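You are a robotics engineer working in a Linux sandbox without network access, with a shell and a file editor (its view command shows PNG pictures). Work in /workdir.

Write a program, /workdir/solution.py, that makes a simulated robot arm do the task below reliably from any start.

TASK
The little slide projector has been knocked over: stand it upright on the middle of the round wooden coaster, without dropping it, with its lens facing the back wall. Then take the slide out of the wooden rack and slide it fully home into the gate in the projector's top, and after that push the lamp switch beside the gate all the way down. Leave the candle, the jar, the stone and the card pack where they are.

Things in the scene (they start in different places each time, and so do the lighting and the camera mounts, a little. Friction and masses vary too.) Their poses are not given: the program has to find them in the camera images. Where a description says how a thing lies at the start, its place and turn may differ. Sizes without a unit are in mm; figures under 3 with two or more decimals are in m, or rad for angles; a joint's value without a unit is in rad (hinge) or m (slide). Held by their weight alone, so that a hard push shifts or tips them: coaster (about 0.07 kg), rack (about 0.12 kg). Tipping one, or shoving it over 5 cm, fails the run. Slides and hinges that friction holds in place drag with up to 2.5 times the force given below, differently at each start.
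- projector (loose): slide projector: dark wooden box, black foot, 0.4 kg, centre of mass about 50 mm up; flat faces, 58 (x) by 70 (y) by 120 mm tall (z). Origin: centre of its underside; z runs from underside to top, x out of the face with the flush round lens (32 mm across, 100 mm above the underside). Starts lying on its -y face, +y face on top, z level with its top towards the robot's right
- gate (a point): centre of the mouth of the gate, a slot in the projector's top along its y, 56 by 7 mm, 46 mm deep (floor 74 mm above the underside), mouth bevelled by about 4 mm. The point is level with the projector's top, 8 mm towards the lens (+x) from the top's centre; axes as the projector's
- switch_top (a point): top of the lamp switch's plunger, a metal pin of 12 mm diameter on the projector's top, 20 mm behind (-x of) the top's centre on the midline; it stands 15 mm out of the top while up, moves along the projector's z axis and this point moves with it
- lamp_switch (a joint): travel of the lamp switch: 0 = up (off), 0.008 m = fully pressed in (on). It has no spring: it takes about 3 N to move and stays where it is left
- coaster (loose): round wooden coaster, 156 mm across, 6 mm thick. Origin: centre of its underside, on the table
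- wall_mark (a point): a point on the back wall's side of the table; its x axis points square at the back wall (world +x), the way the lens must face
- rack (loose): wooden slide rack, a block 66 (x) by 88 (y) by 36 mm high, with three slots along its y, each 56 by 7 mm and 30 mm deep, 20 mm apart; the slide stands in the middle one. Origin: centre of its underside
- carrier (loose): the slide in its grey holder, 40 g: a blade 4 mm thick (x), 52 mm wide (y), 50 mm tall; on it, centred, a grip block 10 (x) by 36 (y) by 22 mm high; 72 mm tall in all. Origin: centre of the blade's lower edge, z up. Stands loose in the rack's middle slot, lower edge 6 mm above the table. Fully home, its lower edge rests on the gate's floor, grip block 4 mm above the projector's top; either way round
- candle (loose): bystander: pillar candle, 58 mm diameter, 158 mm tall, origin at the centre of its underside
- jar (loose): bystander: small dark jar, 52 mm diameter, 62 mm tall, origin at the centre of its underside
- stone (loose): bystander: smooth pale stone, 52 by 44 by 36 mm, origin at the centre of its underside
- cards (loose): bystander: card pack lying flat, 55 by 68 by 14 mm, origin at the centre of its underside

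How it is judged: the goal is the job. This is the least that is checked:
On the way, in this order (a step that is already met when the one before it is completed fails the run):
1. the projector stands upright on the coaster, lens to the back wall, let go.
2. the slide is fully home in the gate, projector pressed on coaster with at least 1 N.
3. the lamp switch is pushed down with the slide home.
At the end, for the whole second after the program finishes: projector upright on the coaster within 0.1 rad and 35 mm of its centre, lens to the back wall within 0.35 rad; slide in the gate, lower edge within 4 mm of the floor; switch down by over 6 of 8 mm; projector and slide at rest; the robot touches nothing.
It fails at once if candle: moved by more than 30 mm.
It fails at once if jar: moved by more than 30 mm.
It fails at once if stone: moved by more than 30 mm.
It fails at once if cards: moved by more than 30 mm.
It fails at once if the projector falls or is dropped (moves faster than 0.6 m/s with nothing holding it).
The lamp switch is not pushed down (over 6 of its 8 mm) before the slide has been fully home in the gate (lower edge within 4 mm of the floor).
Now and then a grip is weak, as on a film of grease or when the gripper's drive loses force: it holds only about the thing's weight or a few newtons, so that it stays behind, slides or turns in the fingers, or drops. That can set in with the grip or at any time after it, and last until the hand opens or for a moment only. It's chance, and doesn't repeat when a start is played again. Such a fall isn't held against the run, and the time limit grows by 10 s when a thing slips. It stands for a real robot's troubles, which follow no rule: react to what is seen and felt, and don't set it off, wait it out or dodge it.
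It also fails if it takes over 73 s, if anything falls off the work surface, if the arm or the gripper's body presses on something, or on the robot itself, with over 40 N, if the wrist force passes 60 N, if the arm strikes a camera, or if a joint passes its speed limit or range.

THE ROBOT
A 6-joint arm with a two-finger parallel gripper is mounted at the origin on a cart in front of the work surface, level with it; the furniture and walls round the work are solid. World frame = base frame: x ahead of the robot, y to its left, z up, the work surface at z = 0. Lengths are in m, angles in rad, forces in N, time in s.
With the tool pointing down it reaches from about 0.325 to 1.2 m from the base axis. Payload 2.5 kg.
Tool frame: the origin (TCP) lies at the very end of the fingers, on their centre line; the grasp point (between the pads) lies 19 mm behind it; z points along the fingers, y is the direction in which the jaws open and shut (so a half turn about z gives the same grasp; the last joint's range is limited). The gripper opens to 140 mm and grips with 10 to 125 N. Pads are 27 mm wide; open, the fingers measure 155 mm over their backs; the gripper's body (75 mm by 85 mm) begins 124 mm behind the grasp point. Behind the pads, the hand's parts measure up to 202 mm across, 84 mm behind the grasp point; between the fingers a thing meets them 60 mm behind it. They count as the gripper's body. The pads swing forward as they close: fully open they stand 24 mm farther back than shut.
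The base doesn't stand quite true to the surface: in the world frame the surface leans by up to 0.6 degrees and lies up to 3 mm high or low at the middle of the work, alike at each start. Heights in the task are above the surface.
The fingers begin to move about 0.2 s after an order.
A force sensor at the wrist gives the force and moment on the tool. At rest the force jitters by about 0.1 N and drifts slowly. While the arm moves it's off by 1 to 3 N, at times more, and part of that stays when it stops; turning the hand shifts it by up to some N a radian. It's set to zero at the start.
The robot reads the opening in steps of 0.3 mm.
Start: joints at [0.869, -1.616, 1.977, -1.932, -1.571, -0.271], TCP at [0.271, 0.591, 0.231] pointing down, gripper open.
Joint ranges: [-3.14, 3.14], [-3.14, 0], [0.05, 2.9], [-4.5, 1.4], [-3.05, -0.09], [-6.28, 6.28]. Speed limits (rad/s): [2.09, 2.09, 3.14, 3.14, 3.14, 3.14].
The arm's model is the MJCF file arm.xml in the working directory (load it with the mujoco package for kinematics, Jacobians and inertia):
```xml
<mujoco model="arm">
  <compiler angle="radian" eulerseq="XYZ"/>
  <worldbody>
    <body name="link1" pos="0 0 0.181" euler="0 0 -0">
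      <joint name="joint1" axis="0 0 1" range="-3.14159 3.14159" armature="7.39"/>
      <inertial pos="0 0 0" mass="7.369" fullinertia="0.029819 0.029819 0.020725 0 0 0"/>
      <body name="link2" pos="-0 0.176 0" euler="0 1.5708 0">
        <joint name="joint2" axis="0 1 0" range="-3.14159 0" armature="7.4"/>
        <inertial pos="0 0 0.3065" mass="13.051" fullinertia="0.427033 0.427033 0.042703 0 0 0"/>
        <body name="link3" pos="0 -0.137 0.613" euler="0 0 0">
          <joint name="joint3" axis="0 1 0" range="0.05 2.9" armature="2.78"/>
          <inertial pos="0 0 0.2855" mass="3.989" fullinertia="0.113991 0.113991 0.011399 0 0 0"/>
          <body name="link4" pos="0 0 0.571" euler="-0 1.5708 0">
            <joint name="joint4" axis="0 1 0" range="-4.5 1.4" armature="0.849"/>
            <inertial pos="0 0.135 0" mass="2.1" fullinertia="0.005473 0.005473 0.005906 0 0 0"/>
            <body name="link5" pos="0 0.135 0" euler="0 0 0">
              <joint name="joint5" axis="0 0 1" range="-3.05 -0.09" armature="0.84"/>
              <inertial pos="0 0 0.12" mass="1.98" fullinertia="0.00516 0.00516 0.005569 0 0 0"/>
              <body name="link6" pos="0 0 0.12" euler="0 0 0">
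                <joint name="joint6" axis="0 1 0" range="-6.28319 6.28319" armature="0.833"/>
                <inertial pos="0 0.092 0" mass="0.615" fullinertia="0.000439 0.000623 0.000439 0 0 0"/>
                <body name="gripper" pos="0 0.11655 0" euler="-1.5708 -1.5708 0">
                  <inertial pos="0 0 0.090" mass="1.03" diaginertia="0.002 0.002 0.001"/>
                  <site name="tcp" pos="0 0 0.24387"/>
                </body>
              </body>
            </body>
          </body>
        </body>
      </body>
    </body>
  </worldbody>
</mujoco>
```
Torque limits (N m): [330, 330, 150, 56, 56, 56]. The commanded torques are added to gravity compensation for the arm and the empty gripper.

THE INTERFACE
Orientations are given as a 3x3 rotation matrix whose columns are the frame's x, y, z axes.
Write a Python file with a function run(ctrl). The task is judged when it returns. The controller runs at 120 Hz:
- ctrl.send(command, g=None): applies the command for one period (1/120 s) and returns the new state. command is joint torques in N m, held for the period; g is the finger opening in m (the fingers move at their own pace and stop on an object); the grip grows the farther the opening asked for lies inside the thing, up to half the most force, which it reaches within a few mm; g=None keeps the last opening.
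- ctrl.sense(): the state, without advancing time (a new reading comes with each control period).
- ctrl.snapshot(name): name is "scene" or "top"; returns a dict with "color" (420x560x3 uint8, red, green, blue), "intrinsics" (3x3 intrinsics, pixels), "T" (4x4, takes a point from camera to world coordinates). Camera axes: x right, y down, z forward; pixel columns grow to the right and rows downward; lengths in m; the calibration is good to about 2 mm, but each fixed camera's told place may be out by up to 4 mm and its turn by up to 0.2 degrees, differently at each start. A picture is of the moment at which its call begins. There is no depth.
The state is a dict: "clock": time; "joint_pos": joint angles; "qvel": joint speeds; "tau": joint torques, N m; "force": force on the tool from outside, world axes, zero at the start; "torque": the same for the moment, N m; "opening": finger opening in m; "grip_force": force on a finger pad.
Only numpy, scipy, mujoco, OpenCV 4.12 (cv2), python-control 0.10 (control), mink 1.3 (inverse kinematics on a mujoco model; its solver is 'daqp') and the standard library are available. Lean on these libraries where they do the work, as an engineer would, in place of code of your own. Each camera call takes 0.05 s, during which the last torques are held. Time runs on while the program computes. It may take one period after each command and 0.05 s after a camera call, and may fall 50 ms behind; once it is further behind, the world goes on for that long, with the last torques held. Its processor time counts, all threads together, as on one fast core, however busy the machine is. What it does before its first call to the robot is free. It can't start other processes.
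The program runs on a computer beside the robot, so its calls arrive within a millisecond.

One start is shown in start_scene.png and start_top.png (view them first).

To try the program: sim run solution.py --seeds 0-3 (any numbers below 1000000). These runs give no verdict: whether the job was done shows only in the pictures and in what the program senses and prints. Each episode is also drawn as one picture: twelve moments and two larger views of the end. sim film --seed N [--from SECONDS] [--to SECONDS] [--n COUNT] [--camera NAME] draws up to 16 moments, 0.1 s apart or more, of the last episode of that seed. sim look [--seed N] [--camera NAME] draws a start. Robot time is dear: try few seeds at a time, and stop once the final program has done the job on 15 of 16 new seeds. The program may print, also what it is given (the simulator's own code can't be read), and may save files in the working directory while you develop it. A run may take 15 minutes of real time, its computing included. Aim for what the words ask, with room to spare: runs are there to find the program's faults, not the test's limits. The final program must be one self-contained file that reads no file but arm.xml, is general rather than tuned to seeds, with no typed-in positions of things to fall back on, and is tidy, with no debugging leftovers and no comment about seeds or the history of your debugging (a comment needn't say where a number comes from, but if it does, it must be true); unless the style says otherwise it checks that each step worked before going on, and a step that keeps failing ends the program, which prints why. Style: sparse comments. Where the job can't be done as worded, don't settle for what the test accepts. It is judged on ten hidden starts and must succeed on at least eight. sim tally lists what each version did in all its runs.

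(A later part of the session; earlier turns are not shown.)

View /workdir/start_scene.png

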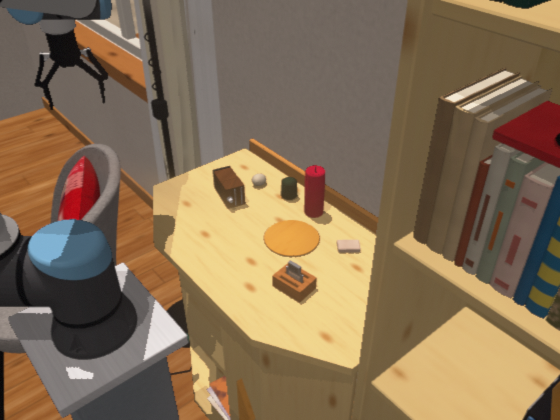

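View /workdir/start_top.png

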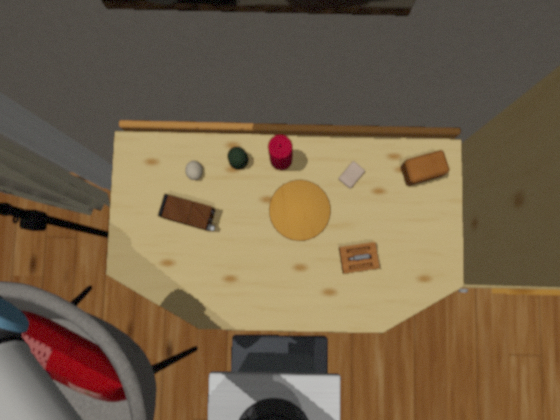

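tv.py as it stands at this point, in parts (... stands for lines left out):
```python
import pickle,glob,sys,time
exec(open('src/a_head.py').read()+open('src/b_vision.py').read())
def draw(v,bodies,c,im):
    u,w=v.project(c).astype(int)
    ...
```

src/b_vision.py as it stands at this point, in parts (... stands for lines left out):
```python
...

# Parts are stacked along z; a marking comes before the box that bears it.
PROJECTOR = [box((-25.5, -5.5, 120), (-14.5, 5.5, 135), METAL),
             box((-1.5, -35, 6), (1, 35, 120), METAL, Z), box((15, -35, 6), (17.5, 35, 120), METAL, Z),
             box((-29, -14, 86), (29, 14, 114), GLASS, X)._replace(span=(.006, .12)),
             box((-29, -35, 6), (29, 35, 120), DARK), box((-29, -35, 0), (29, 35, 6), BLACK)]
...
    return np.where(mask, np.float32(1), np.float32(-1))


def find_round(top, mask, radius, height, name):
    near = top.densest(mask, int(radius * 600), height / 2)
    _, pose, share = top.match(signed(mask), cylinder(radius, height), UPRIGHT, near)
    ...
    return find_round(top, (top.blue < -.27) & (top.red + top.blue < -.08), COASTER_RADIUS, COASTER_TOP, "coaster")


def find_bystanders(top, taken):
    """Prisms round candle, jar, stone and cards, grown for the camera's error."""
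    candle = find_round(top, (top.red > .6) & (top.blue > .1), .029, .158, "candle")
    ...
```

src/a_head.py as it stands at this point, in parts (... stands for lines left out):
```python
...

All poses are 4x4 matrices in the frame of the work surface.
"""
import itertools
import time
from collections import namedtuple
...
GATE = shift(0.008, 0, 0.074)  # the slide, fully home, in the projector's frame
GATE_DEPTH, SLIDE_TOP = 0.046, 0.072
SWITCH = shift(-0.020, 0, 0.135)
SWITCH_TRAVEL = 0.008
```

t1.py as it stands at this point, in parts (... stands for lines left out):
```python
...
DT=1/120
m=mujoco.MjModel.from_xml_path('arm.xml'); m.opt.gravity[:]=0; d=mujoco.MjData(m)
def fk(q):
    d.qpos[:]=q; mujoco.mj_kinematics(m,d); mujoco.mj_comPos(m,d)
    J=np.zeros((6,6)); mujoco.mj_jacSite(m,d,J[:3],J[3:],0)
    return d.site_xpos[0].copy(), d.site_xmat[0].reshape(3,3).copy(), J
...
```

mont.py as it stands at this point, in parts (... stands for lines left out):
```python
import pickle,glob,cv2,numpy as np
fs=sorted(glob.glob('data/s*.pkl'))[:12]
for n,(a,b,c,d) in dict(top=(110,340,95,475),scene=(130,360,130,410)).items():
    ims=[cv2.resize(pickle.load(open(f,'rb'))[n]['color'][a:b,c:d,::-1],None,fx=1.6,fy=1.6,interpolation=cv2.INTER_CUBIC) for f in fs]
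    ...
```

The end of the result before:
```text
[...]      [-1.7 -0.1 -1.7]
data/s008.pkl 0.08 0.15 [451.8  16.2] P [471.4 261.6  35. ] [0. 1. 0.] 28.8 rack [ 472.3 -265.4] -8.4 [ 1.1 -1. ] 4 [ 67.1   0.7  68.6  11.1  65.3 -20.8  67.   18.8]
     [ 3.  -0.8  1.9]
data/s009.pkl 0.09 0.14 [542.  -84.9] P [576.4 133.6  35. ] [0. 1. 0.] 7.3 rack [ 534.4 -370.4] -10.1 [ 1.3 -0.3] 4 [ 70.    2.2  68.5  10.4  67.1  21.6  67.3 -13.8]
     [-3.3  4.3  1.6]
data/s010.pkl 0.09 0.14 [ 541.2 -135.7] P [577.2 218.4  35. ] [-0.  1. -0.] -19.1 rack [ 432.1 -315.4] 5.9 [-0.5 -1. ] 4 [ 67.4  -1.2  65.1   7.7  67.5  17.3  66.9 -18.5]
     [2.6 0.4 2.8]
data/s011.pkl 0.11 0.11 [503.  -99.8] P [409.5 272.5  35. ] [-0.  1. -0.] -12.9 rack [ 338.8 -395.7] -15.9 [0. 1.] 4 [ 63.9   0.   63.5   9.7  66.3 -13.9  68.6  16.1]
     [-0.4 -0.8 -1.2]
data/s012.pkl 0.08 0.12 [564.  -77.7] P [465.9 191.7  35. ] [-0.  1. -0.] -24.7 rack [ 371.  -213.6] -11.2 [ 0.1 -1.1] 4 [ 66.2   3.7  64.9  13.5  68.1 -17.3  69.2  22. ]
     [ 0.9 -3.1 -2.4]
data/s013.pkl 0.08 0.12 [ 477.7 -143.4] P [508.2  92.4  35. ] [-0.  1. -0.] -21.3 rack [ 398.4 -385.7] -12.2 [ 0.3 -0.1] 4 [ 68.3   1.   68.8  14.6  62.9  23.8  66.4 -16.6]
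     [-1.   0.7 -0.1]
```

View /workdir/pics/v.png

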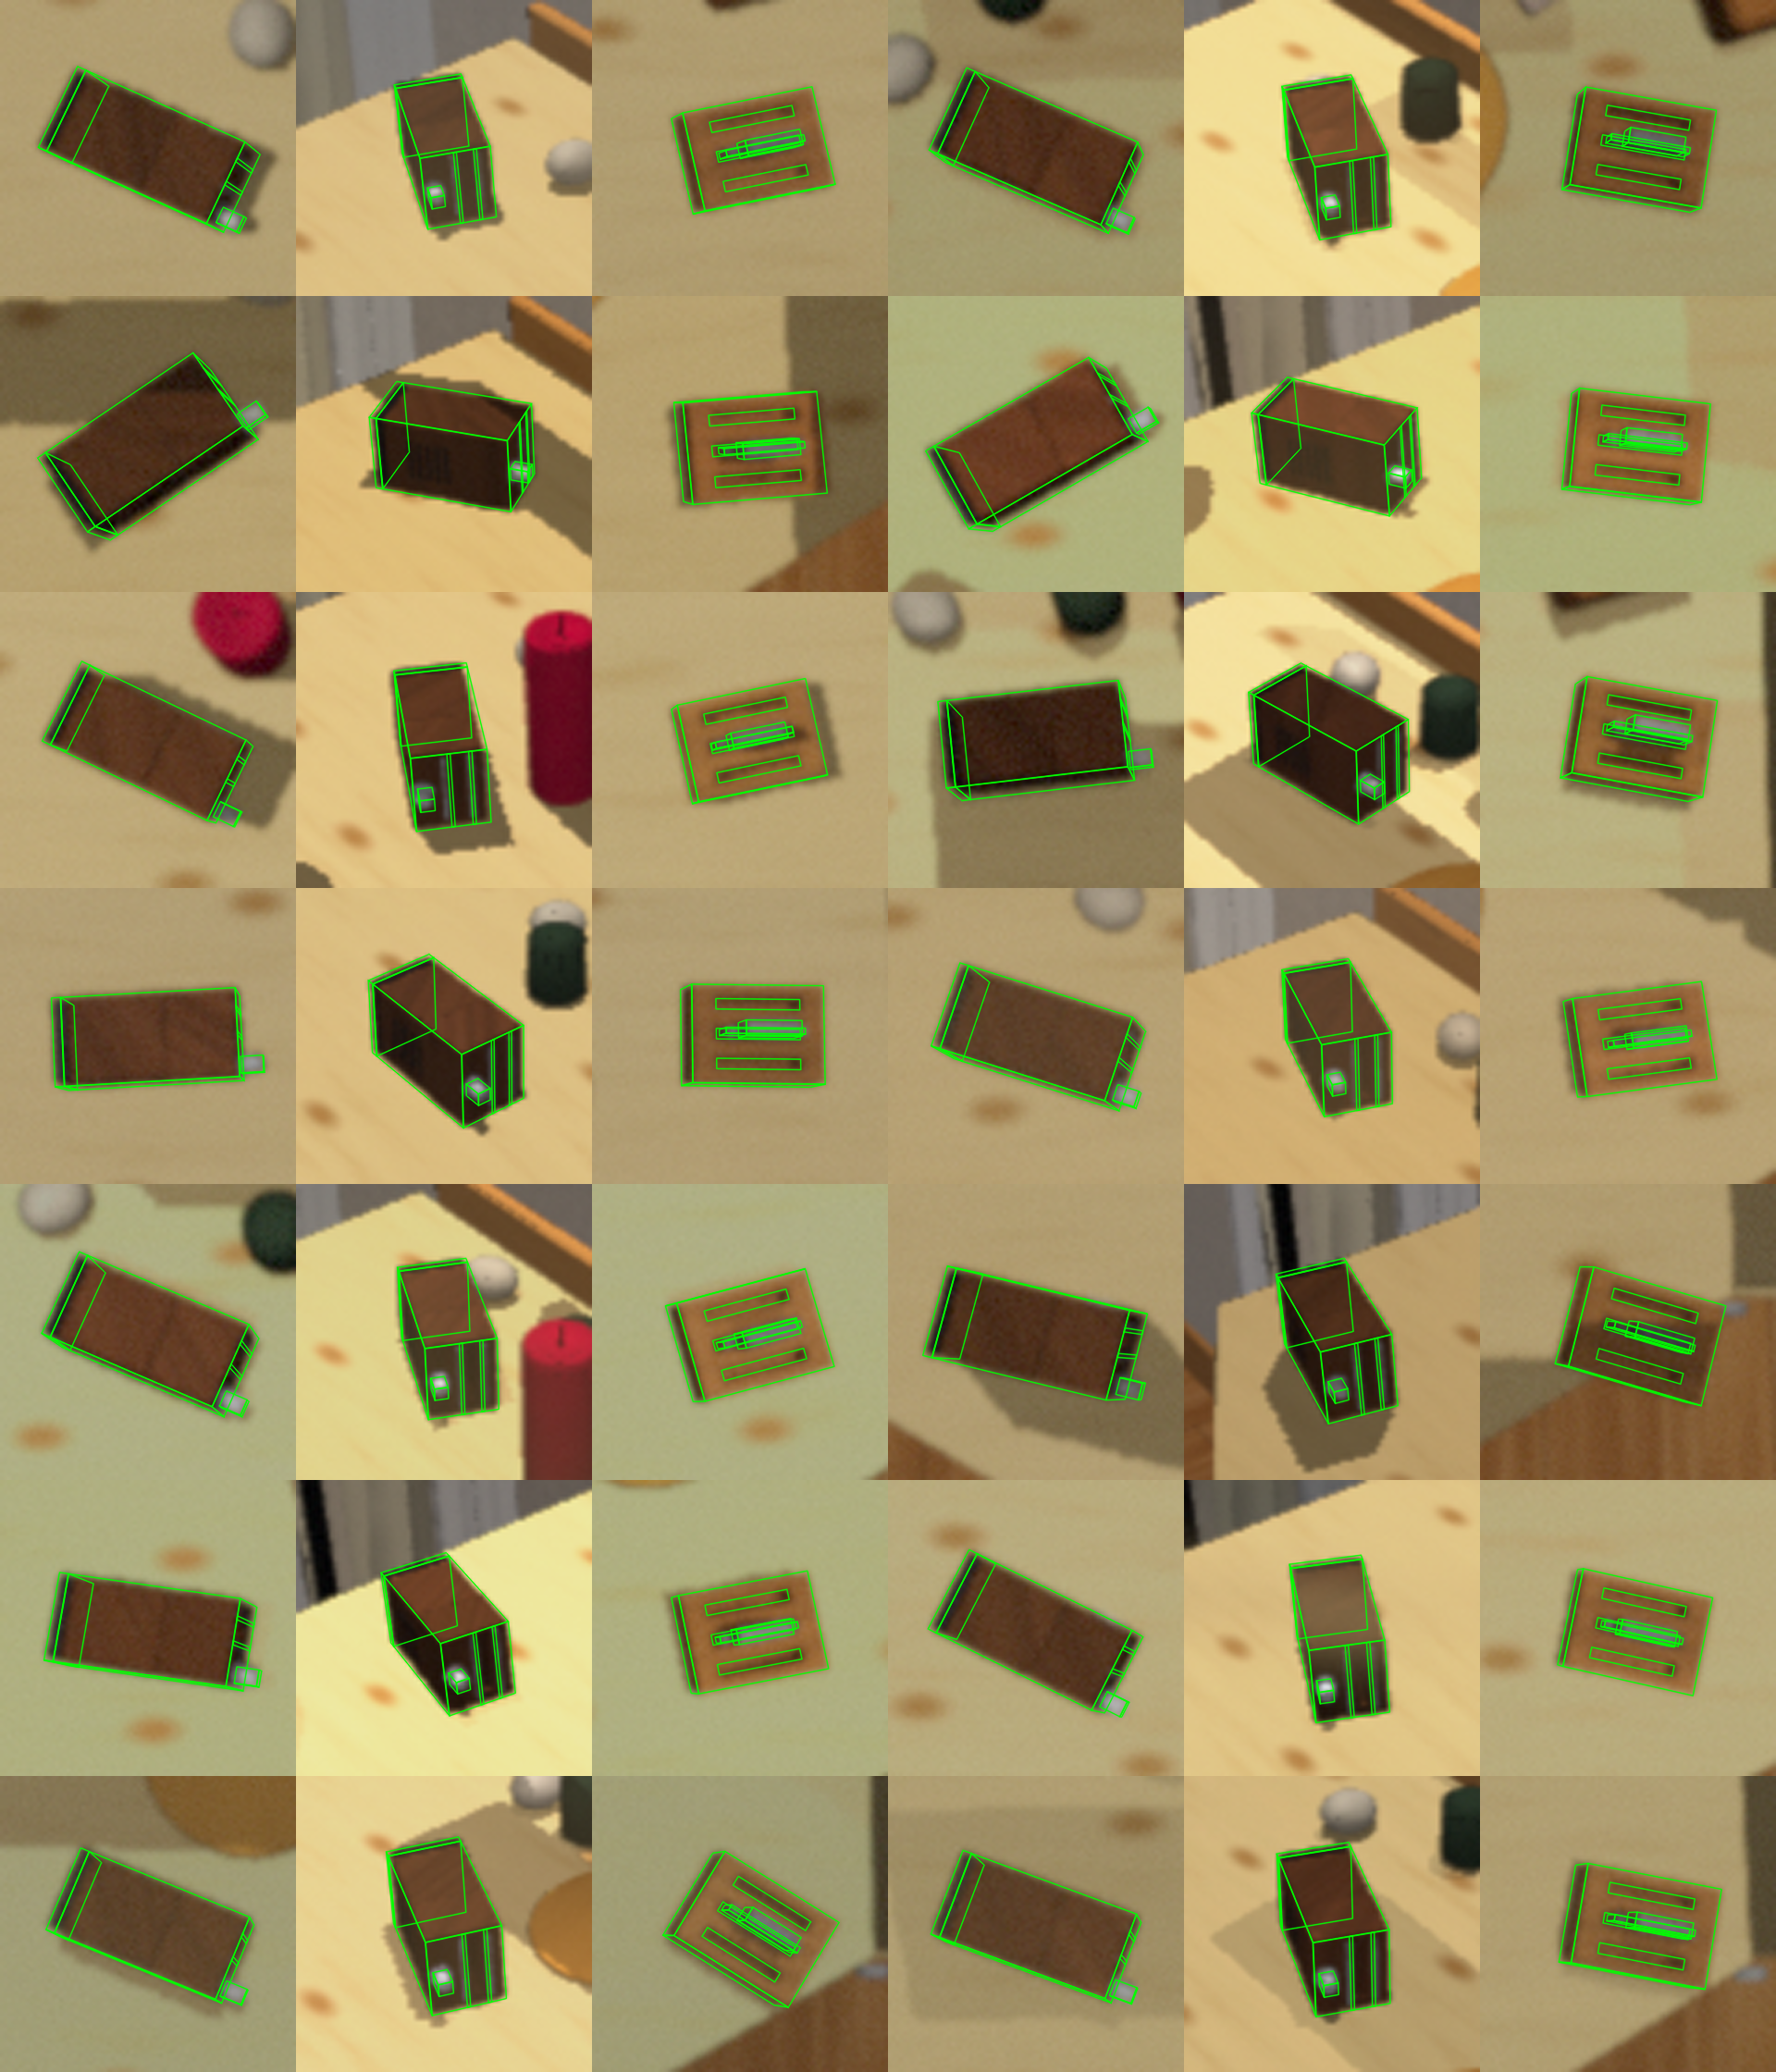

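```bash
cd /workdir; python - <<'E'
s=open('src/b_vision.py').read()
s=s.replace("box((-1.5, -35, 6), (1, 35, 120), METAL, Z), box((15, -35, 6), (17.5, 35, 120), METAL, Z)","box((-3, -35, 6), (-.5, 35, 120), METAL, Z), box((16.5, -35, 6), (19, 35, 120), METAL, Z)")
a=s.index("def find_round");b=s.index("def find_bystanders")
s=s[:a]+'''def find_round(top, mask, radius, height, name, unsure=False):
    near = top.densest(mask, int(radius * 600), height / 2)
    evidence = np.where(unsure & ~mask, 0, signed(mask))
    _, pose, share = top.match(evidence, cylinder(radius, height), UPRIGHT, near, reach=26)
    if share < 0.1:
        raise Failure(f"cannot find the {name}")
    return pose[:2, 3]


def find_coaster(top):
    orange = (top.blue < -.27) & (top.red + top.blue < -.08) & top.table
    return find_round(top, orange, COASTER_RADIUS, COASTER_TOP, "coaster", top.light < -.9)


'''+s[b:]
s+='''def find_loose_slide(top, side, projector, rack, coaster, taken):
    """The slide's pose when it is out of the rack: in the gate, or lying flat."""
    body = [(PROJECTOR, projector)]
    seated = [([BLOCK], projector @ GATE)]
    move = side.align(body)
    if sum(view.gain([(p, m @ T) for p, T in seated + body]) - view.gain([(p, m @ T) for p, T in body])
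           for view, m in ((top, UPRIGHT), (side, move))) > 0:
        return projector @ GATE
    grey = is_grey(top) & ~taken
    near = top.densest(grey, 19, .01)
    height = support(near, coaster)
    for pose, hull in ((rack, RACK_HULL), (projector, PROJECTOR_HULL)):
        lid = apply(pose, hull[hull[:, 2] == hull[:, 2].max()])
        u, v = np.round(top.project(near)).astype(int)
        if top.outline(lid)[v, u]:
            height = lid[0, 2]
            near = top.ground((u, v), height)
    evidence = np.where(grey, 1, -0.5)
    score, rough, _ = top.match(evidence, SLIDE_HULL, shift(z=height) @ FLAT, near, np.radians(np.arange(0, 360, 12)))
    if score < 60:
        raise Failure("cannot find the slide")
    options = []
    for quarter in range(4):
        pose = about(apply(rough, SLIDE_CENTRE), turn(Z, quarter * np.pi / 2)) @ rough
        pose = slid(pose, top.fit(lambda x: [(SLIDE, slid(pose, x))], 3))
        options.append((top.gain([(SLIDE, pose)]), pose))
    return max(options, key=lambda o: o[0])[1]


def find_in_hand(side, parts, tool, grasp):
    """The grasp as it is now, if the thing may have slid and turned between the flat pads."""
    down = -tool[2, :3] * (1, 0, 1)

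    def moved(x):
        return inv(about(GRASP_POINT, shift(x[0] / 1e3, 0, x[1] / 1e3) @ turn(Y, np.radians(x[2]))) @ inv(grasp))

    def bodies(x):
        return [(parts, tool @ inv(moved(x)))]

    guesses = [np.array([sag * down[0], sag * down[2], angle])
               for sag in (0, 12, 24) for angle in range(-90, 91, 15)]
    guess = max(guesses, key=lambda x: side.gain(bodies(x)))
    fits = [x0 + side.fit(lambda x: bodies(x0 + x), 3) for x0 in (np.zeros(3), guess)]
    first, second = (side.gain(bodies(x)) for x in fits)
    x = fits[1] if second > first + 0.1 * abs(first) else fits[0]
    return moved(x), np.hypot(x[0], x[1]) / 1e3, np.radians(abs(x[2]))


'''
open('src/b_vision.py','w').write(s)
s=open('src/a_head.py').read()
s=s.replace("SWITCH_TRAVEL = 0.008\n","SWITCH_TRAVEL = 0.008\nGRASP_POINT = np.array([0, 0, -0.019])\n")
open('src/a_head.py','w').write(s)
E
cat > src/c_arm.py <<'E'
# ---------------------------------------------------------------- the arm

DT = 1 / 120
SPEED_LIMITS = np.array([2.09, 2.09, 3.14, 3.14, 3.14, 3.14])
FLIP = turn(Z, np.pi)


def swing(opening):
    """How far the pads stand behind the TCP at this opening."""
    return 0.1 - np.sqrt(0.01 - (opening / 2 - 0.005) ** 2)


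def hand_spheres(opening):
    """Rows of x, y, z, radius in the tool frame, from the pads up to the wrist."""
    h, tip = opening / 2, -swing(opening)
    spheres = [(0, 0, z, .05) for z in np.arange(-.18, -.40, -.035)]
    for side in (-1, 1):
        spheres += [(x, side * (h + .004), tip - z, .004)
                    for x in (-.0095, 0, .0095) for z in np.arange(.004, .06, .012)]
        spheres += [(0, side * y, z, .024) for y, z in np.linspace((h + .012, tip - .08), (.046, -.165), 4)]
    return np.array(spheres)


def line(a, b, bow=(0, 0, 0)):
    """Poses from a to b, on a path that may bow out sideways."""
    w, d = rotvec(b @ inv(a)), b[:3, 3] - a[:3, 3]
    s = np.linspace(0, 1, 4 + int(max((norm(d) + norm(bow)) / .02, norm(w) / .1)))[:, None]
    poses = np.tile(np.eye(4), (len(s), 1, 1))
    poses[:, :3, :3] = Rotation.from_rotvec(s * w).as_matrix() @ a[:3, :3]
    poses[:, :3, 3] = a[:3, 3] + s * d + 4 * s * (1 - s) * bow
    return poses


def nearest_flip(pose, other):
    return pose if np.trace(pose[:3, :3].T @ other[:3, :3]) >= np.trace((pose @ FLIP)[:3, :3].T @ other[:3, :3]) \
        else pose @ FLIP


class Kinematics:
    # Spheres round upper arm, forearm and wrist: body, centre, radius.
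    LINKS = np.array([(2, 0, 0, z, .07) for z in np.linspace(0, .613, 9)]
                     + [(3, 0, 0, z, .052) for z in np.linspace(0, .571, 10)]
                     + [(4, 0, y, 0, .052) for y in (-.025, .02, .07)]
                     + [(5, 0, 0, z, .052) for z in (-.02, .03, .07)])

    def __init__(self):
        self.model = mujoco.MjModel.from_xml_path("arm.xml")
        self.model.opt.gravity[:] = 0
        self.data = mujoco.MjData(self.model)

    def forward(self, q):
        self.data.qpos[:] = q
        mujoco.mj_kinematics(self.model, self.data)
        T = np.eye(4)
        T[:3, :3], T[:3, 3] = self.data.site_xmat[0].reshape(3, 3), self.data.site_xpos[0]
        return BASE @ T

    def inverse(self, pose, q):
        """Joint angles for the pose on the branch of q, or None."""
        jacobian = np.zeros((6, 6))
        for _ in range(25):
            now = self.forward(q)
            move, spin = pose[:3, 3] - now[:3, 3], rotvec(pose @ now.T * np.outer(*[[1, 1, 1, 0]] * 2)) \
                if False else Rotation.from_matrix(pose[:3, :3] @ now[:3, :3].T).as_rotvec()
            mujoco.mj_comPos(self.model, self.data)
            mujoco.mj_jacSite(self.model, self.data, jacobian[:3], jacobian[3:], 0)
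            step = np.linalg.solve(jacobian, np.r_[move @ BASE[:3, :3], spin @ BASE[:3, :3]])
            size = abs(step).max()
            q = q + step / max(1, size / .5)
            if size < 1e-3:
                low, high = self.model.jnt_range.T
                return q if np.all((q > low + .05) & (q < high - .05)) else None
        return None

    def links(self, q):
        self.forward(q)
        body = self.LINKS[:, 0].astype(int)
        axes = self.data.xmat[body].reshape(-1, 3, 3)
        return apply(BASE, self.data.xpos[body] + np.einsum("nij,nj->ni", axes, self.LINKS[:, 1:4]))

    def torque(self, q, speed, acceleration):
        self.data.qpos[:], self.data.qvel[:] = q, speed
        mujoco.mj_forward(self.model, self.data)
        torque = np.zeros(6)
        mujoco.mj_mulM(self.model, self.data, torque, acceleration)
        return torque + self.data.qfrc_bias


class Arm:
    """Computed-torque servo, with timed and force-guarded moves."""

    BANDWIDTH = 25.0

    def __init__(self, ctrl, kin):
        self.ctrl, self.kin = ctrl, kin
        self.state = ctrl.sense()
        self.q = self.state["joint_pos"].copy()
        self.speed, self.integral, self.force = np.zeros(6), np.zeros(6), np.zeros(3)
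        self.jaws = self.opening
        self.served = time.process_time()

    @property
    def pose(self):
        return self.kin.forward(self.q)

    @property
    def opening(self):
        return self.state["opening"]

    def step(self, q):
        w, speed = self.BANDWIDTH, (q - self.q) / DT
        error = self.q - self.state["joint_pos"]
        self.integral = np.clip(self.integral + 4 * error * DT, -.004, .004)
        acceleration = ((speed - self.speed) / DT + w * w * (error + self.integral)
                        + 1.6 * w * ((speed + self.speed) / 2 - self.state["qvel"]))
        torque = self.kin.torque(self.state["joint_pos"], self.state["qvel"], acceleration)
        self.state = self.ctrl.send(torque, self.jaws)
        self.q, self.speed, self.served = q, speed, time.process_time()
        self.force += 0.1 * (self.state["force"] - self.force)

    def tick(self):
        """Hold still for a period if computing has nearly used one up."""
        if time.process_time() - self.served > 0.7 * DT:
            self.step(self.q)

    def wait(self, seconds):
        for _ in range(round(seconds / DT)):
            self.step(self.q)

    def weigh(self):
        self.wait(0.2)
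        return self.force.copy()

    def set_jaws(self, opening):
        """Open or shut, and wait until the fingers have stopped."""
        self.jaws = opening
        self.wait(0.25)
        for _ in range(30):
            before = self.opening
            self.wait(0.07)
            if abs(self.opening - before) < 2e-4:
                break

    def solve(self, poses, q):
        path = []
        for pose in poses:
            q = self.kin.inverse(pose, q)
            if q is None or path and abs(q - path[-1]).max() > .6:
                return None
            path.append(q)
            self.tick()
        return np.array(path)

    def follow(self, path, pace=1.0, alarm=lambda: False):
        """Run a joint path from rest to rest. Brakes and fails on a knock or an alarm."""
        reach = norm(np.diff([self.kin.forward(q)[:3, 3] for q in path], axis=0), axis=1).sum()
        sweep = (abs(np.diff(path, axis=0)) / SPEED_LIMITS).max() * (len(path) - 1)
        duration = max(.25, np.sqrt(reach * 2.3), reach * 2.5, np.sqrt(sweep * 1.5), sweep * 2.9) / pace
        spline = CubicSpline(np.linspace(0, 1, len(path)), path)
        s, rate, why, calm = 0.0, 1.0, None, self.force.copy()
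        while s < 1 and rate > 0:
            s = min(s + rate * DT / duration, 1)
            self.step(spline(s ** 3 * (10 - 15 * s + 6 * s * s)))
            why = why or alarm() or (norm(self.state["force"] - calm) > 15 and "the hand met something")
            if why:
                rate -= DT / 0.12
        self.step(self.q)
        if why:
            raise Failure(why)

    def move(self, pose, pace=1.0, alarm=lambda: False):
        path = self.solve(line(self.pose, pose), self.q)
        if path is None:
            raise Failure("a pose is out of reach")
        self.follow(path, pace, alarm)

    def rise(self, distance, pace=1.0):
        self.move(shift(z=distance) @ self.pose, pace)

    def probe(self, lowest, speed, limit, calm):
        """Lower the TCP to the height `lowest`; returns the extra force if it passes `limit` first."""
        pose, v = self.pose, 0.0
        while pose[2, 3] > lowest + 1e-5:
            left = pose[2, 3] - lowest
            v = min(speed, v + 0.4 * DT, np.sqrt(0.8 * left))
            pose = shift(z=-min(v * DT, left)) @ pose
            q = self.kin.inverse(pose, self.q)
            if q is None:
                raise Failure("a pose is out of reach")
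            self.step(q)
            felt = self.state["force"] - calm
            if felt[2] > limit:
                self.q = self.state["joint_pos"].copy()
                self.step(self.q)
                return felt
        self.step(self.q)
        return None


# ---------------------------------------------------------------- planning

Grasp = namedtuple("Grasp", "pose width opening cost")  # pose: the tool's, in the thing's frame


def tool_at(point, jaw_axis, lean):
    """The tool with its TCP at the point, leaning from straight down about its jaw axis."""
    T = np.eye(4)
    T[:3, :3] = np.transpose([np.cross(jaw_axis, -Z), jaw_axis, -Z])
    return shift(*point) @ turn(jaw_axis, np.radians(lean)) @ T


def surface_points(hull, count):
    return np.array(list(itertools.product(*np.linspace(hull.min(0), hull.max(0), count).T)))


def projector_grasps():
    """Grasps above the centre of mass, as deep as the finger links allow."""
    grasps, points = [], np.r_[surface_points(PROJECTOR_HULL, 25), corners(PROJECTOR)]
    for (axis, width), lean, height in itertools.product(
            ((X, .058), (Y, .070)), (0, 20, -20, 28, -28, 36, -36, 45, -45, 54, -54, 62, -62, 70, -70, 90, -90),
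            (.055, .08, .095)):
        tool = tool_at((0, 0, height), axis, lean) @ shift(z=.019)
        local = apply(inv(tool), points)
        depth = -local[abs(local[:, 0]) < .02, 2].min()
        cost = (min(abs(abs(lean) - a) for a in (0, 45, 90)) / 40) ** 2 + 8 * abs(height - (.055 if abs(lean) == 90 else .08))
        grasps.append(Grasp(tool @ shift(z=min(0, .072 - depth)), width, width + .032, cost + (axis is Y) * .1))
    return grasps


def slide_grasps(flat):
    if not flat:
        return [Grasp(tool_at((0, 0, .054 + abs(lean) * 1e-4), X, lean), .010, .036, abs(lean) / 15)
                for lean in (0, 12, -12, 24, -24)]
    # Across the grip block, with the pads' lowest corner just clear of the table.
    grasps = []
    for lean in (35, 45, 55, 90):
        for side in (1, -1):
            corner = (-.0035 * side, 0, .0625 if lean < 90 else .080)
            tool = tool_at(corner, Y, side * lean) @ shift(x=-.0135 * side, z=swing(.036))
            grasps.append(Grasp(tool, .036, .066, abs(lean - 45) / 40))
    return grasps


def footprint(pose, hull):
    along = next(axis for axis in pose[:3, :3].T if abs(axis[2]) < .5)
    yaw = heading(along)
    points = apply(turn(Z, -yaw) @ pose, hull)
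    centre = apply(turn(Z, yaw), (points.min(0) + points.max(0)) / 2)
    return Prism(*centre[:2], yaw, *np.ptp(points, axis=0)[:2] / 2, 0, points[:, 2].max())


def gaps(centres, radii, prisms):
    """The gap between a set of spheres and each prism, for any number of such sets."""
    x, y, yaw, hx, hy, radius, top = np.array(prisms, float).T
    dx, dy = centres[..., 0, None] - x, centres[..., 1, None] - y
    u = abs(dx * np.cos(yaw) + dy * np.sin(yaw)) - hx
    v = abs(dy * np.cos(yaw) - dx * np.sin(yaw)) - hy
    out = np.hypot(np.maximum(u, 0), np.maximum(v, 0)) + np.minimum(np.maximum(u, v), 0) - radius
    up = centres[..., 2, None] - top
    distance = np.hypot(np.maximum(out, 0), np.maximum(up, 0)) + np.minimum(np.maximum(out, up), 0)
    return (distance - radii[:, None]).min(-2)


def placed(poses, spheres):
    return spheres[:, :3] @ np.swapaxes(poses[..., :3, :3], -1, -2) + poses[..., None, :3, 3]


class Planner:
    """Chooses grasps and paths that keep clear of the obstacles, which are upright prisms."""

    def __init__(self, arm):
        self.arm, self.kin = arm, arm.kin
        self.home = self.kin.inverse(nearest_flip(tool_at((.45, 0, .15), X, 0), arm.pose), arm.q)

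    def arm_gaps(self, q, obstacles):
        links, radii = self.kin.links(q), self.kin.LINKS[:, 4]
        hand = hand_spheres(.09)
        centres = apply(self.kin.forward(q), hand[:, :3])
        own = norm(centres[:, None] - links[:17], axis=2) - hand[:, 3, None] - radii[:17]
        base = gaps(centres, hand[:, 3], [Prism(0, 0, 0, 0, 0, .11, .28)])
        return np.r_[gaps(links[3:], radii[3:], obstacles), own.min(), base]

    def crowding(self, tool, grasp, obstacles):
        """0 for a hand pose with room all round; infinite if it collides or is out of reach."""
        self.arm.tick()
        spheres = np.r_[hand_spheres(grasp.opening), hand_spheres(grasp.width)]
        room = gaps(placed(tool, spheres), spheres[:, 3], obstacles)
        if room.min() < 0:
            return np.inf
        q = self.home + heading(tool[:3, 3] - .35 * tool[:3, 2]) * np.eye(6)[0]
        q = self.kin.inverse(nearest_flip(tool, self.kin.forward(q)), q)
        if q is None:
            return np.inf
        room = np.r_[room, self.arm_gaps(q, obstacles)]
        return np.inf if room.min() < 0 else 3 * (np.clip(1 - room / .025, 0, 1) ** 2).sum()

    def usable(self, pose, grasps, obstacles):
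        """The cost of each grasp, by index, that works on a thing at this pose."""
        costs = {i: self.crowding(pose @ g.pose, g, obstacles) for i, g in grasps.items()
                 if (pose @ g.pose)[2, 2] < -.3}
        return {i: cost for i, cost in costs.items() if cost < np.inf}

    def transfer(self, start, goals, grasps, stops, obstacles):
        """A grasp and the pose to put the thing in: a goal, or a stop from which a goal can be reached."""
        grasps = dict(enumerate(grasps))
        picks = self.usable(start, grasps, obstacles)
        if not picks:
            raise Failure("there is no room to grasp it")

        def best(pose, others):
            costs = self.usable(pose, {i: grasps[i] for i in others}, obstacles)
            return min(((cost + others[i] + grasps[i].cost, i) for i, cost in costs.items()), default=(np.inf, None))

        cost, index, target = min((best(goal, picks) + (goal,) for goal in goals), key=lambda o: o[0])
        if cost > 4:
            places = [self.usable(goal, grasps, obstacles) for goal in goals]
            places = {i: min(p.get(i, np.inf) for p in places) for i in set().union(*places)}
            for stop in stops:
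                first, i = best(stop, picks)
                if first < np.inf:
                    total = first + best(stop, places)[0] + 1
                    if total < cost:
                        cost, index, target = total, i, stop
                    if cost < np.min(list(picks.values())) + np.min(list(places.values())) + 6:
                        break
        if index is None:
            raise Failure("there is no room to put it down")
        return grasps[index], target

    def route(self, goal, obstacles, load=None, margin=.012):
        """Joint paths up, across and down to the goal, as low as is clear."""
        arm, start = self.arm, self.arm.pose
        spheres = np.r_[hand_spheres(arm.opening), hand_spheres(arm.jaws if load is None else arm.opening)]
        if load is not None:
            spheres = np.r_[spheres, np.c_[load, np.zeros(len(load))]]
        goals = [goal] if load is not None else [nearest_flip(goal, start), nearest_flip(goal, start) @ FLIP]
        for spare, end in itertools.product((margin, .002), goals):
            for height, bow in itertools.product(np.arange(.04, .34, .02), (0, -.06, -.12, .06)):
                a, b = (shift(z=max(0, height - T[2, 3])) @ T for T in (start, end))
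                across = line(a, b, bow * X)
                arm.tick()
                if gaps(placed(across[[0, -1]], spheres), spheres[:, 3], obstacles).min() < spare or \
                        gaps(placed(across, spheres), spheres[:, 3], obstacles).min() < spare:
                    continue
                paths, q = [], arm.q
                for poses in (line(start, a), across, line(b, end)):
                    if q is not None and not np.allclose(poses[0], poses[-1], atol=1e-5):
                        paths.append(arm.solve(poses, q))
                        q = None if paths[-1] is None else paths[-1][-1]
                if q is not None and all(self.arm_gaps(q, obstacles).min() > 0 for p in paths for q in p[1::2]):
                    return paths
        raise Failure("there is no clear path")


E
python - <<'E'
s=open('/workdir/src/c_arm.py').read()
a=s.index("            move, spin =");b=s.index("            mujoco.mj_comPos")
s=s[:a]+"""            move = pose[:3, 3] - now[:3, 3]
            mujoco.mju_mat2Quat(quat, (pose[:3, :3] @ now[:3, :3].T).ravel())
            mujoco.mju_quat2Vel(spin, quat, 1)
"""+s[b:]
s=s.replace("jacobian = np.zeros((6, 6))","jacobian, quat, spin = np.zeros((6, 6)), np.zeros(4), np.zeros(3)")
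s=s.replace("def hand_spheres(opening):","@functools.lru_cache\ndef hand_spheres(opening):")
open('/workdir/src/c_arm.py','w').write(s)
s=open('/workdir/src/a_head.py').read()
s=s.replace("import itertools","import functools\nimport itertools")
open('/workdir/src/a_head.py','w').write(s)
E
cat > src/d_task.py <<'E'
# ---------------------------------------------------------------- the job

PARK = tool_at((.29, .21, .24), X, 0)  # leaves both cameras a free view of the table
BLUR = {"top": 0.9, "scene": 0.7}
PROJECTOR_GRASPS = projector_grasps()


class Job:
    def __init__(self, ctrl, kin):
        self.ctrl = ctrl
        self.arm = Arm(ctrl, kin)
        self.planner = Planner(self.arm)
        self.offset = {"top": np.zeros(3), "scene": np.zeros(3)}
        self.bystanders = self.rack = self.slide = self.projector = self.coaster = None

    def say(self, text):
        print(f"{self.arm.state['clock']:5.1f} s: {text}")

    # -------- seeing

    def view(self, name):
        self.arm.wait(0.1)
        shot = self.ctrl.snapshot(name)
        self.arm.wait(2 * DT)
        view = View(shot, self.offset[name], BLUR[name], self.arm.tick)
        hand = hand_spheres(self.arm.opening)
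        view.hide(apply(self.arm.pose, hand[:, :3]), hand[:, 3])
        view.hide(self.arm.kin.links(self.arm.q), Kinematics.LINKS[:, 4])
        return view

    def survey(self, left_at=None, known=()):
        """Find everything. If the projector was just left at a pose that is exact along the `known`
        directions, use that to correct the top camera's calibration."""
        top, side = self.view("top"), self.view("scene")
        self.coaster = find_coaster(top)
        self.rack, self.slide = find_rack(top, spot_rack(top) if self.rack is None else self.rack[:3, 3] + .03 * Z)
        taken = top.outline(apply(self.rack, RACK_HULL), 2)
        self.projector = find_projector(top, side, self.coaster, taken)
        if self.bystanders is None:
            taken |= top.outline(apply(self.projector, corners(PROJECTOR)), 3)
            self.bystanders = find_bystanders(top, taken | top.outline(apply(self.rack, SLIDE_HULL), 3))
        if self.slide is None:
            taken = np.any([top.outline(prism_corners(p._replace(hx=p.hx + p.radius, hy=p.hy + p.radius)))
                            for p in self.bystanders] + [top.hidden], axis=0)
            self.slide = find_loose_slide(top, side, self.projector, self.rack, self.coaster, taken)
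        if left_at is not None:
            error = apply(left_at, PROJECTOR_CENTRE) - apply(self.projector, PROJECTOR_CENTRE)
            if norm(rotvec(left_at @ inv(self.projector))) < .06 and norm(error) < .014:
                error = sum(axis * (axis @ error) for axis in known) * (1, 1, 0)
                self.offset["top"] += error
                self.coaster = self.coaster + error[:2]
                self.rack, self.slide, self.projector = (shift(*error) @ T for T in (self.rack, self.slide, self.projector))
                self.projector = slid(self.projector, (0, 0, np.degrees(rotvec(left_at @ inv(self.projector))[2])))
        self.offset["scene"] -= side.align([(PROJECTOR, self.projector)])[:3, 3]

    def look(self, *calibration):
        self.travel(PARK, self.obstacles())
        self.survey(*calibration)

    def obstacles(self, without=None):
        things = {"projector": [footprint(self.projector, PROJECTOR_HULL),
                                footprint(self.projector, corners(PROJECTOR[:1]))],
                  "slide": [footprint(self.slide, SLIDE_HULL)], "rack": [footprint(self.rack, RACK_HULL)]}
        things.pop(without, None)
        coaster = Prism(*self.coaster, 0, 0, 0, COASTER_RADIUS, COASTER_TOP)
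        return [FLOOR, coaster, *FURNITURE, *self.bystanders, *itertools.chain(*things.values())]

    def standing(self):
        return (self.projector[2, 2] > .99 and abs(heading(self.projector[:3, 0])) < .12
                and norm(self.projector[:2, 3] - self.coaster) < .015)

    def in_gate(self):
        return norm((self.projector @ GATE - self.slide)[:3, 3]) < .005

    # -------- handling

    def travel(self, goal, obstacles, load=None, pace=1.0, alarm=lambda: False):
        for path in self.planner.route(goal, obstacles, load):
            self.arm.follow(path, pace, alarm)

    def stops(self, attitudes, hull, near, obstacles):
        """Poses in which to put a thing down for a new grasp, on the coaster first if it is free."""
        radius = norm(np.ptp(hull, axis=0)) / 2
        spots = [np.array(p) for p in itertools.product(np.arange(.36, .66, .05), np.arange(-.3, .31, .06))]
        spots = [p for p in spots if cv2.pointPolygonTest(np.float32(TABLE[:, :2]), p, True) > radius + .02]
        for spot in [self.coaster, *sorted(spots, key=lambda p: norm(p - near[:2]))]:
            others = obstacles[2:] if spot is self.coaster else obstacles[1:]
            if gaps(np.array([[*spot, 0]]), np.array([radius]), others).min() > 0:
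                for attitude, yaw in itertools.product(attitudes, (0, 30, -30, 60, -60, 90, -90, 135, -135, 180)):
                    yield shift(*spot, support(spot, self.coaster)) @ turn(Z, np.radians(yaw)) @ attitude

    def pick(self, pose, grasp):
        """Shut the fingers on a thing; returns the grasp as it is made."""
        arm = self.arm
        tool = pose @ grasp.pose
        arm.jaws = grasp.opening
        self.travel(shift(z=.03) @ tool, self.obstacles())
        tool = nearest_flip(tool, arm.pose)
        arm.move(tool, 0.6)
        arm.set_jaws(0)
        if abs(arm.opening - grasp.width) > .004:
            raise Failure("the fingers missed it")
        return grasp._replace(pose=inv(pose) @ tool)

    def dropped(self, grasp):
        return self.arm.opening < grasp.width - .004 and "it slipped out of the fingers"

    def check_grasp(self, parts, grasp, most_shift):
        """The grasp as the camera sees it, if that is clearly not the one that was made; else None."""
        pose, moved, turned = find_in_hand(self.view("scene"), parts, self.arm.pose, grasp.pose)
        if self.dropped(grasp):
            raise Failure(self.dropped(grasp))
        return grasp._replace(pose=pose) if moved > most_shift or turned > .09 else None

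    def let_go(self):
        """After trouble: lower whatever is still held until it rests, then open and draw back."""
        arm = self.arm
        if arm.jaws == 0 and arm.opening > .003:
            hand = hand_spheres(arm.opening)
            below = next(d for d in np.arange(0, 1, .002) if gaps(
                placed(shift(z=-d) @ arm.pose, hand), hand[:, 3], [FLOOR, *self.bystanders]).min() < .004)
            arm.probe(arm.pose[2, 3] - below, .04, 4.5, arm.weigh())
            arm.set_jaws(min(arm.opening + .025, .14))
        arm.rise(max(.01, .24 - arm.pose[2, 3]), .7)

    def retry(self, what, done, attempt, tries):
        for _ in range(tries):
            if done():
                return
            try:
                attempt()
            except Failure as why:
                self.say(f"{what}: {why}")
                self.let_go()
                self.look()
        if not done():
            raise Failure(f"{what} keeps failing")

    # -------- the projector

    def move_projector(self):
        arm, start, obstacles = self.arm, self.projector, self.obstacles("projector")
        goal = shift(*self.coaster, COASTER_TOP)
        stops = self.stops((UPRIGHT, start if start[2, 2] > .9 else
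                            resting(shift(*-start[:3, 3]) @ start, PROJECTOR_HULL))[:1 + (start[2, 2] < .9)],
                           PROJECTOR_HULL, start[:3, 3], obstacles)
        grasp, target = self.planner.transfer(start, [goal], PROJECTOR_GRASPS, stops, obstacles)
        grasp = self.pick(start, grasp)
        empty = arm.weigh()
        arm.rise(.035, .6)
        loaded = arm.weigh()
        if empty[2] - loaded[2] < 1.5 or self.check_grasp(PROJECTOR, grasp, .012):
            raise Failure("it did not come up with the hand")

        def alarm():
            return self.dropped(grasp)

        shifted = False
        for _ in range(3):
            load = apply(inv(grasp.pose), surface_points(PROJECTOR_HULL, 5))
            self.travel(shift(z=.03) @ target @ grasp.pose, obstacles, load, .6, alarm)
            seen = self.check_grasp(PROJECTOR, grasp, .014)
            if not seen:
                break
            self.say("the projector has shifted in the fingers")
            grasp, shifted = seen, True
            if self.planner.crowding(target @ grasp.pose, grasp, obstacles) == np.inf:
                raise Failure("it turned too far in the fingers")
        rest, calm = (target @ grasp.pose)[2, 3], arm.weigh()
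        if arm.probe(rest + .011, .06, 3, calm) is None and arm.probe(rest - .016, .018, 3, calm) is None:
            raise Failure("it did not touch down")
        left_at = arm.pose @ inv(grasp.pose)
        left_at[2, 3] = target[2, 3]
        arm.set_jaws(grasp.opening)
        self.projector = left_at
        # The pads fix its place along the jaws, the table along what was vertical when it was picked up.
        known = [arm.pose[:3, 1]] + ([] if shifted else [left_at[:3, :3] @ start[2, :3]])
        self.look(left_at, known)

    # -------- the slide

    def move_slide(self):
        arm, start, obstacles = self.arm, self.slide, self.obstacles("slide")
        flat = start[2, 2] < .5
        goals = [shift(z=.02 * flat) @ self.projector @ GATE @ half for half in (UPRIGHT, FLIP)]
        goals.sort(key=lambda T: norm(rotvec(T @ inv(start))))
        stops = self.stops([FLAT], SLIDE_HULL, start[:3, 3], obstacles) if flat else ()
        grasp, target = self.planner.transfer(start, goals if flat else goals[:1], slide_grasps(flat), stops, obstacles)
        grasp = self.pick(start, grasp)
        arm.rise(.02 if flat else .045, .7)
        if target[2, 2] > .5:
            self.insert(grasp, shift(z=-.02 * flat) @ target, obstacles)
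        else:
            self.carry_slide(grasp, shift(z=.02) @ target, obstacles)
            arm.probe((target @ grasp.pose)[2, 3], .025, 3, arm.weigh())
            arm.set_jaws(grasp.opening)
            self.slide = target
            self.look()

    def carry_slide(self, grasp, pose, obstacles):
        if self.dropped(grasp):
            raise Failure("it stayed behind")
        load = apply(inv(grasp.pose), surface_points(SLIDE_HULL, 4))
        self.travel(pose @ grasp.pose, obstacles, load, .8, lambda: self.dropped(grasp))

    def insert(self, grasp, home, obstacles):
        arm = self.arm
        for _ in range(3):
            self.carry_slide(grasp, shift(z=GATE_DEPTH + .028) @ home, obstacles)
            seen = self.check_grasp(SLIDE, grasp, .005)
            if not seen:
                break
            self.say("the slide has shifted in the fingers")
            grasp = seen
        hand = hand_spheres(grasp.width)
        short = .003 + GATE_DEPTH - (apply(grasp.pose, hand[:, :3])[:, 2] - hand[:, 3]).min()
        nudge, search = np.zeros(3), iter((.003, -.003, .006, -.006))
        for _ in range(6):
            tool = shift(*nudge) @ home @ grasp.pose
            floor = tool[2, 3]
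            arm.move(shift(z=GATE_DEPTH + .004) @ tool, .7, lambda: self.dropped(grasp))
            calm = arm.weigh()
            felt = arm.probe(floor + GATE_DEPTH - .008, .018, 5, calm)
            if felt is None:
                break
            self.say("the slide caught on the gate's rim")
            arm.rise(floor + GATE_DEPTH + .004 - arm.pose[2, 3])
            across, along = home[:3, 0], home[:3, 1]
            if abs(felt @ across) > .2 * felt[2]:
                nudge += .002 * np.sign(felt @ across) * across
            else:
                nudge += (next(search, 0) - nudge @ along) * along
        else:
            raise Failure("it will not enter the gate")
        if arm.probe(floor + max(short, .004), .05, 6, calm) is None:
            arm.probe(floor + max(short, -.003), .015, 3, calm)
        arm.set_jaws(grasp.width + .011)
        self.slide = home
        self.seat(shift(*nudge) @ home)

    def fingertip(self, pose, height):
        return nearest_flip(shift(z=height) @ pose @ tool_at((0, 0, 0), X, 0), self.arm.pose)

    def seat(self, home):
        """Press on the slide with shut fingers; the height at which they stop shows whether it is home."""
        arm = self.arm
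        arm.rise(max(.005, home[2, 3] + SLIDE_TOP + .022 - arm.pose[2, 3]))
        arm.jaws = 0
        arm.move(self.fingertip(home, SLIDE_TOP + .022))
        arm.set_jaws(0)
        felt = arm.probe(home[2, 3] + SLIDE_TOP - .006, .02, 4, arm.weigh())
        proud = arm.pose[2, 3] - home[2, 3] - SLIDE_TOP
        arm.rise(.012)
        if felt is None:
            raise Failure("it is not in the gate")
        if proud > .0025:
            raise Failure(f"it stands {proud * 1e3:.0f} mm too high")
        self.seated = True

    def load_slide(self):
        if not self.standing():
            self.move_projector()
        elif self.in_gate():
            home = self.projector @ GATE
            self.arm.jaws = 0
            self.travel(self.fingertip(home, SLIDE_TOP + .04), self.obstacles())
            self.seat(home)
        else:
            self.move_slide()

    # -------- the switch

    def press_switch(self):
        arm, pin = self.arm, self.projector @ SWITCH
        arm.jaws = 0
        self.travel(self.fingertip(pin, .025), self.obstacles())
        arm.move(self.fingertip(pin, .004))
        felt = arm.probe(pin[2, 3] - SWITCH_TRAVEL - .004, .012, 14, arm.weigh())
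        travel = pin[2, 3] - arm.pose[2, 3]
        arm.rise(.04)
        if felt is None or travel < SWITCH_TRAVEL - .0015:
            raise Failure("the fingers missed it" if felt is None else f"it stopped after {travel * 1e3:.0f} mm")
        self.pressed = True

    def run(self):
        self.seated = self.pressed = False
        self.survey()
        self.retry("standing the projector up", self.standing, self.move_projector, 6)
        self.say("the projector stands on the coaster")
        self.retry("putting the slide in", lambda: self.seated, self.load_slide, 5)
        self.say("the slide is home")
        self.retry("pressing the switch", lambda: self.pressed, self.press_switch, 3)
        self.look()
        if not (self.standing() and self.in_gate()):
            raise Failure("the last look shows the projector or the slide out of place")
        self.say("the switch is down; done")


def run(ctrl):
    job = Job(ctrl, Kinematics())
    try:
        job.run()
    except Failure as why:
        job.say(f"giving up: {why}")
    job.arm.wait(0.3)
E
cat > build.sh <<'E'
cd /workdir; cat src/a_head.py src/b_vision.py src/c_arm.py src/d_task.py > solution.py; cat solution.py src/dbg.py > dev.py
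E
cat > src/dbg.py <<'E'


import pickle, os, traceback
np.set_printoptions(precision=1, suppress=True, linewidth=200)
EV=[]; LOG=[]; CTX={}
def wrap(owner,name,fmt):
    f=globals()[name] if owner is None else getattr(owner,name)
    def g(*a,**k):
        r=f(*a,**k)
        print('   %.1f %s'%(LOG[-1][0] if LOG else 0,name),fmt(a,r)); return r
    if owner is None: globals()[name]=g
    else: setattr(owner,name,g)
def ps(T): return '%s r%s'%(T[:3,3]*1e3,np.degrees(rotvec(T)))
wrap(None,'find_in_hand',lambda a,r:'%.1fmm %.1fdeg %s'%(r[1]*1e3,np.degrees(r[2]),ps(a[2]@inv(r[0])@a[3]@inv(a[2])@shift(*(a[2]@inv(a[3]))[:3,3])-shift(*(a[2]@inv(a[3]))[:3,3])+np.eye(4))))
wrap(Arm,'probe',lambda a,r:'%s left %.1f'%(r,(a[0].pose[2,3]-a[1])*1e3))
wrap(Planner,'transfer',lambda a,r:'lean %.0f tcp %s w %.3f -> %s'%(np.degrees(np.arccos(-r[0].pose[2,2])),r[0].pose[:3,3]*1e3,r[0].width,ps(r[1])))
wrap(Job,'survey',lambda a,r:'P %s S %s C %s off %s %s'%(ps(a[0].projector),ps(a[0].slide),a[0].coaster*1e3,a[0].offset['top']*1e3,a[0].offset['scene']*1e3))
class Rec:
    def __init__(s,c): s.c=c
    def sense(s): return s.c.sense()
    def send(s,t,g=None):
        if 'g' in CTX: g=CTX['g'](g)
        r=s.c.send(t,g); LOG.append(np.r_[r['clock'],r['joint_pos'],r['force'],r['torque'],r['opening'],r['grip_force'],g]); return r
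    def snapshot(s,n):
        r=s.c.snapshot(n); j=CTX.get('job'); EV.append((LOG[-1] if LOG else None,n,r,j.offset[n].copy())); return r
_init=Job.__init__
def _i(self,*a): CTX['job']=self; _init(self,*a)
Job.__init__=_i
_run=run
def run(ctrl):
    try: _run(Rec(ctrl))
    except Exception: print(traceback.format_exc())
    finally:
        L=np.array(LOG); dt=np.diff(L[:,0]); tag='%04d'%(int(EV[0][2]['T'][0,3]*1e6)%10000)
        print('tag',tag,'late',[(round(L[i,0],1),round(dt[i],3)) for i in np.nonzero((dt>.009)&(abs(dt-.0583)>.002))[0]][:10])
        pickle.dump((L,EV),open('/workdir/runs/%s.pkl'%tag,'wb'))
E
mkdir -p runs; sh build.sh
cat > offl.py <<'E'
# ideal arm, saved pictures: exercises survey + planning only
import pickle,glob,sys,time
from solution import *
class C:
    def __init__(s,d): s.d=d;s.t=0;s.job=None
    def sense(s): return dict(clock=s.t,joint_pos=np.array([0.869,-1.616,1.977,-1.932,-1.571,-0.271]) if s.job is None else s.job.arm.q,qvel=np.zeros(6),force=np.zeros(3),opening=.14 if s.job is None else s.op)
    def send(s,t,g):
        s.t+=DT;s.op=max(g,s.w);return s.sense()
    w=0;op=.14
    def snapshot(s,n): return s.d[n]
np.set_printoptions(precision=1,suppress=True,linewidth=200)
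def mk(f):
    c=C(pickle.load(open(f,'rb')));j=Job(c,Kinematics());c.job=j;j.survey();return c,j
if __name__=='__main__':
 for f in sorted(glob.glob('data/s*.pkl')):
    c,j=mk(f);t0=c.t;ob=j.obstacles('projector');goal=shift(*j.coaster,.006)
    g,T=j.planner.transfer(j.projector,[goal],PROJECTOR_GRASPS,j.stops([UPRIGHT],PROJECTOR_HULL,j.projector[:3,3],ob),ob);t1=c.t
    cr=[j.planner.crowding(P@g.pose,g,ob) for P in (j.projector,T)]
    c.w=g.width;g=j.pick(j.projector,g);t2=c.t;j.arm.rise(.035)
    load=apply(inv(g.pose),surface_points(PROJECTOR_HULL,5));ps=j.planner.route(shift(z=.03)@T@g.pose,ob,load)
    j.projector=goal
    g2,T2=j.planner.transfer(j.slide,[goal@GATE],slide_grasps(False),(),j.obstacles('slide'))
    print(f,'%.1f %.1f %.1f'%(t0,t1,t2),'lean %.0f'%np.degrees(np.arccos(-g.pose[2,2])),g.pose[:3,3]*1e3,'direct' if T is goal else (T[:3,3]*1e3,np.degrees(rotvec(T))),np.array(cr),[(j.arm.kin.forward(p[len(p)//2])[:3,3]*1e3) for p in ps],'slide lean %.0f'%np.degrees(np.arccos(-g2.pose[2,2])),j.planner.crowding(j.slide@g2.pose,g2,j.obstacles('slide')).round(1))
E
OMP_NUM_THREADS=1 python offl.py
```

```text
Traceback (most recent call last):
  File "/workdir/offl.py", line 22, in <module>
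    g2,T2=j.planner.transfer(j.slide,[goal@GATE],slide_grasps(False),(),j.obstacles('slide'))
          ~~~~~~~~~~~~~~~~~~^^^^^^^^^^^^^^^^^^^^^^^^^^^^^^^^^^^^^^^^^^^^^^^^^^^^^^^^^^^^^^^^^
  File "/workdir/solution.py", line 773, in transfer
    raise Failure("there is no room to put it down")
solution.Failure: there is no room to put it down
```

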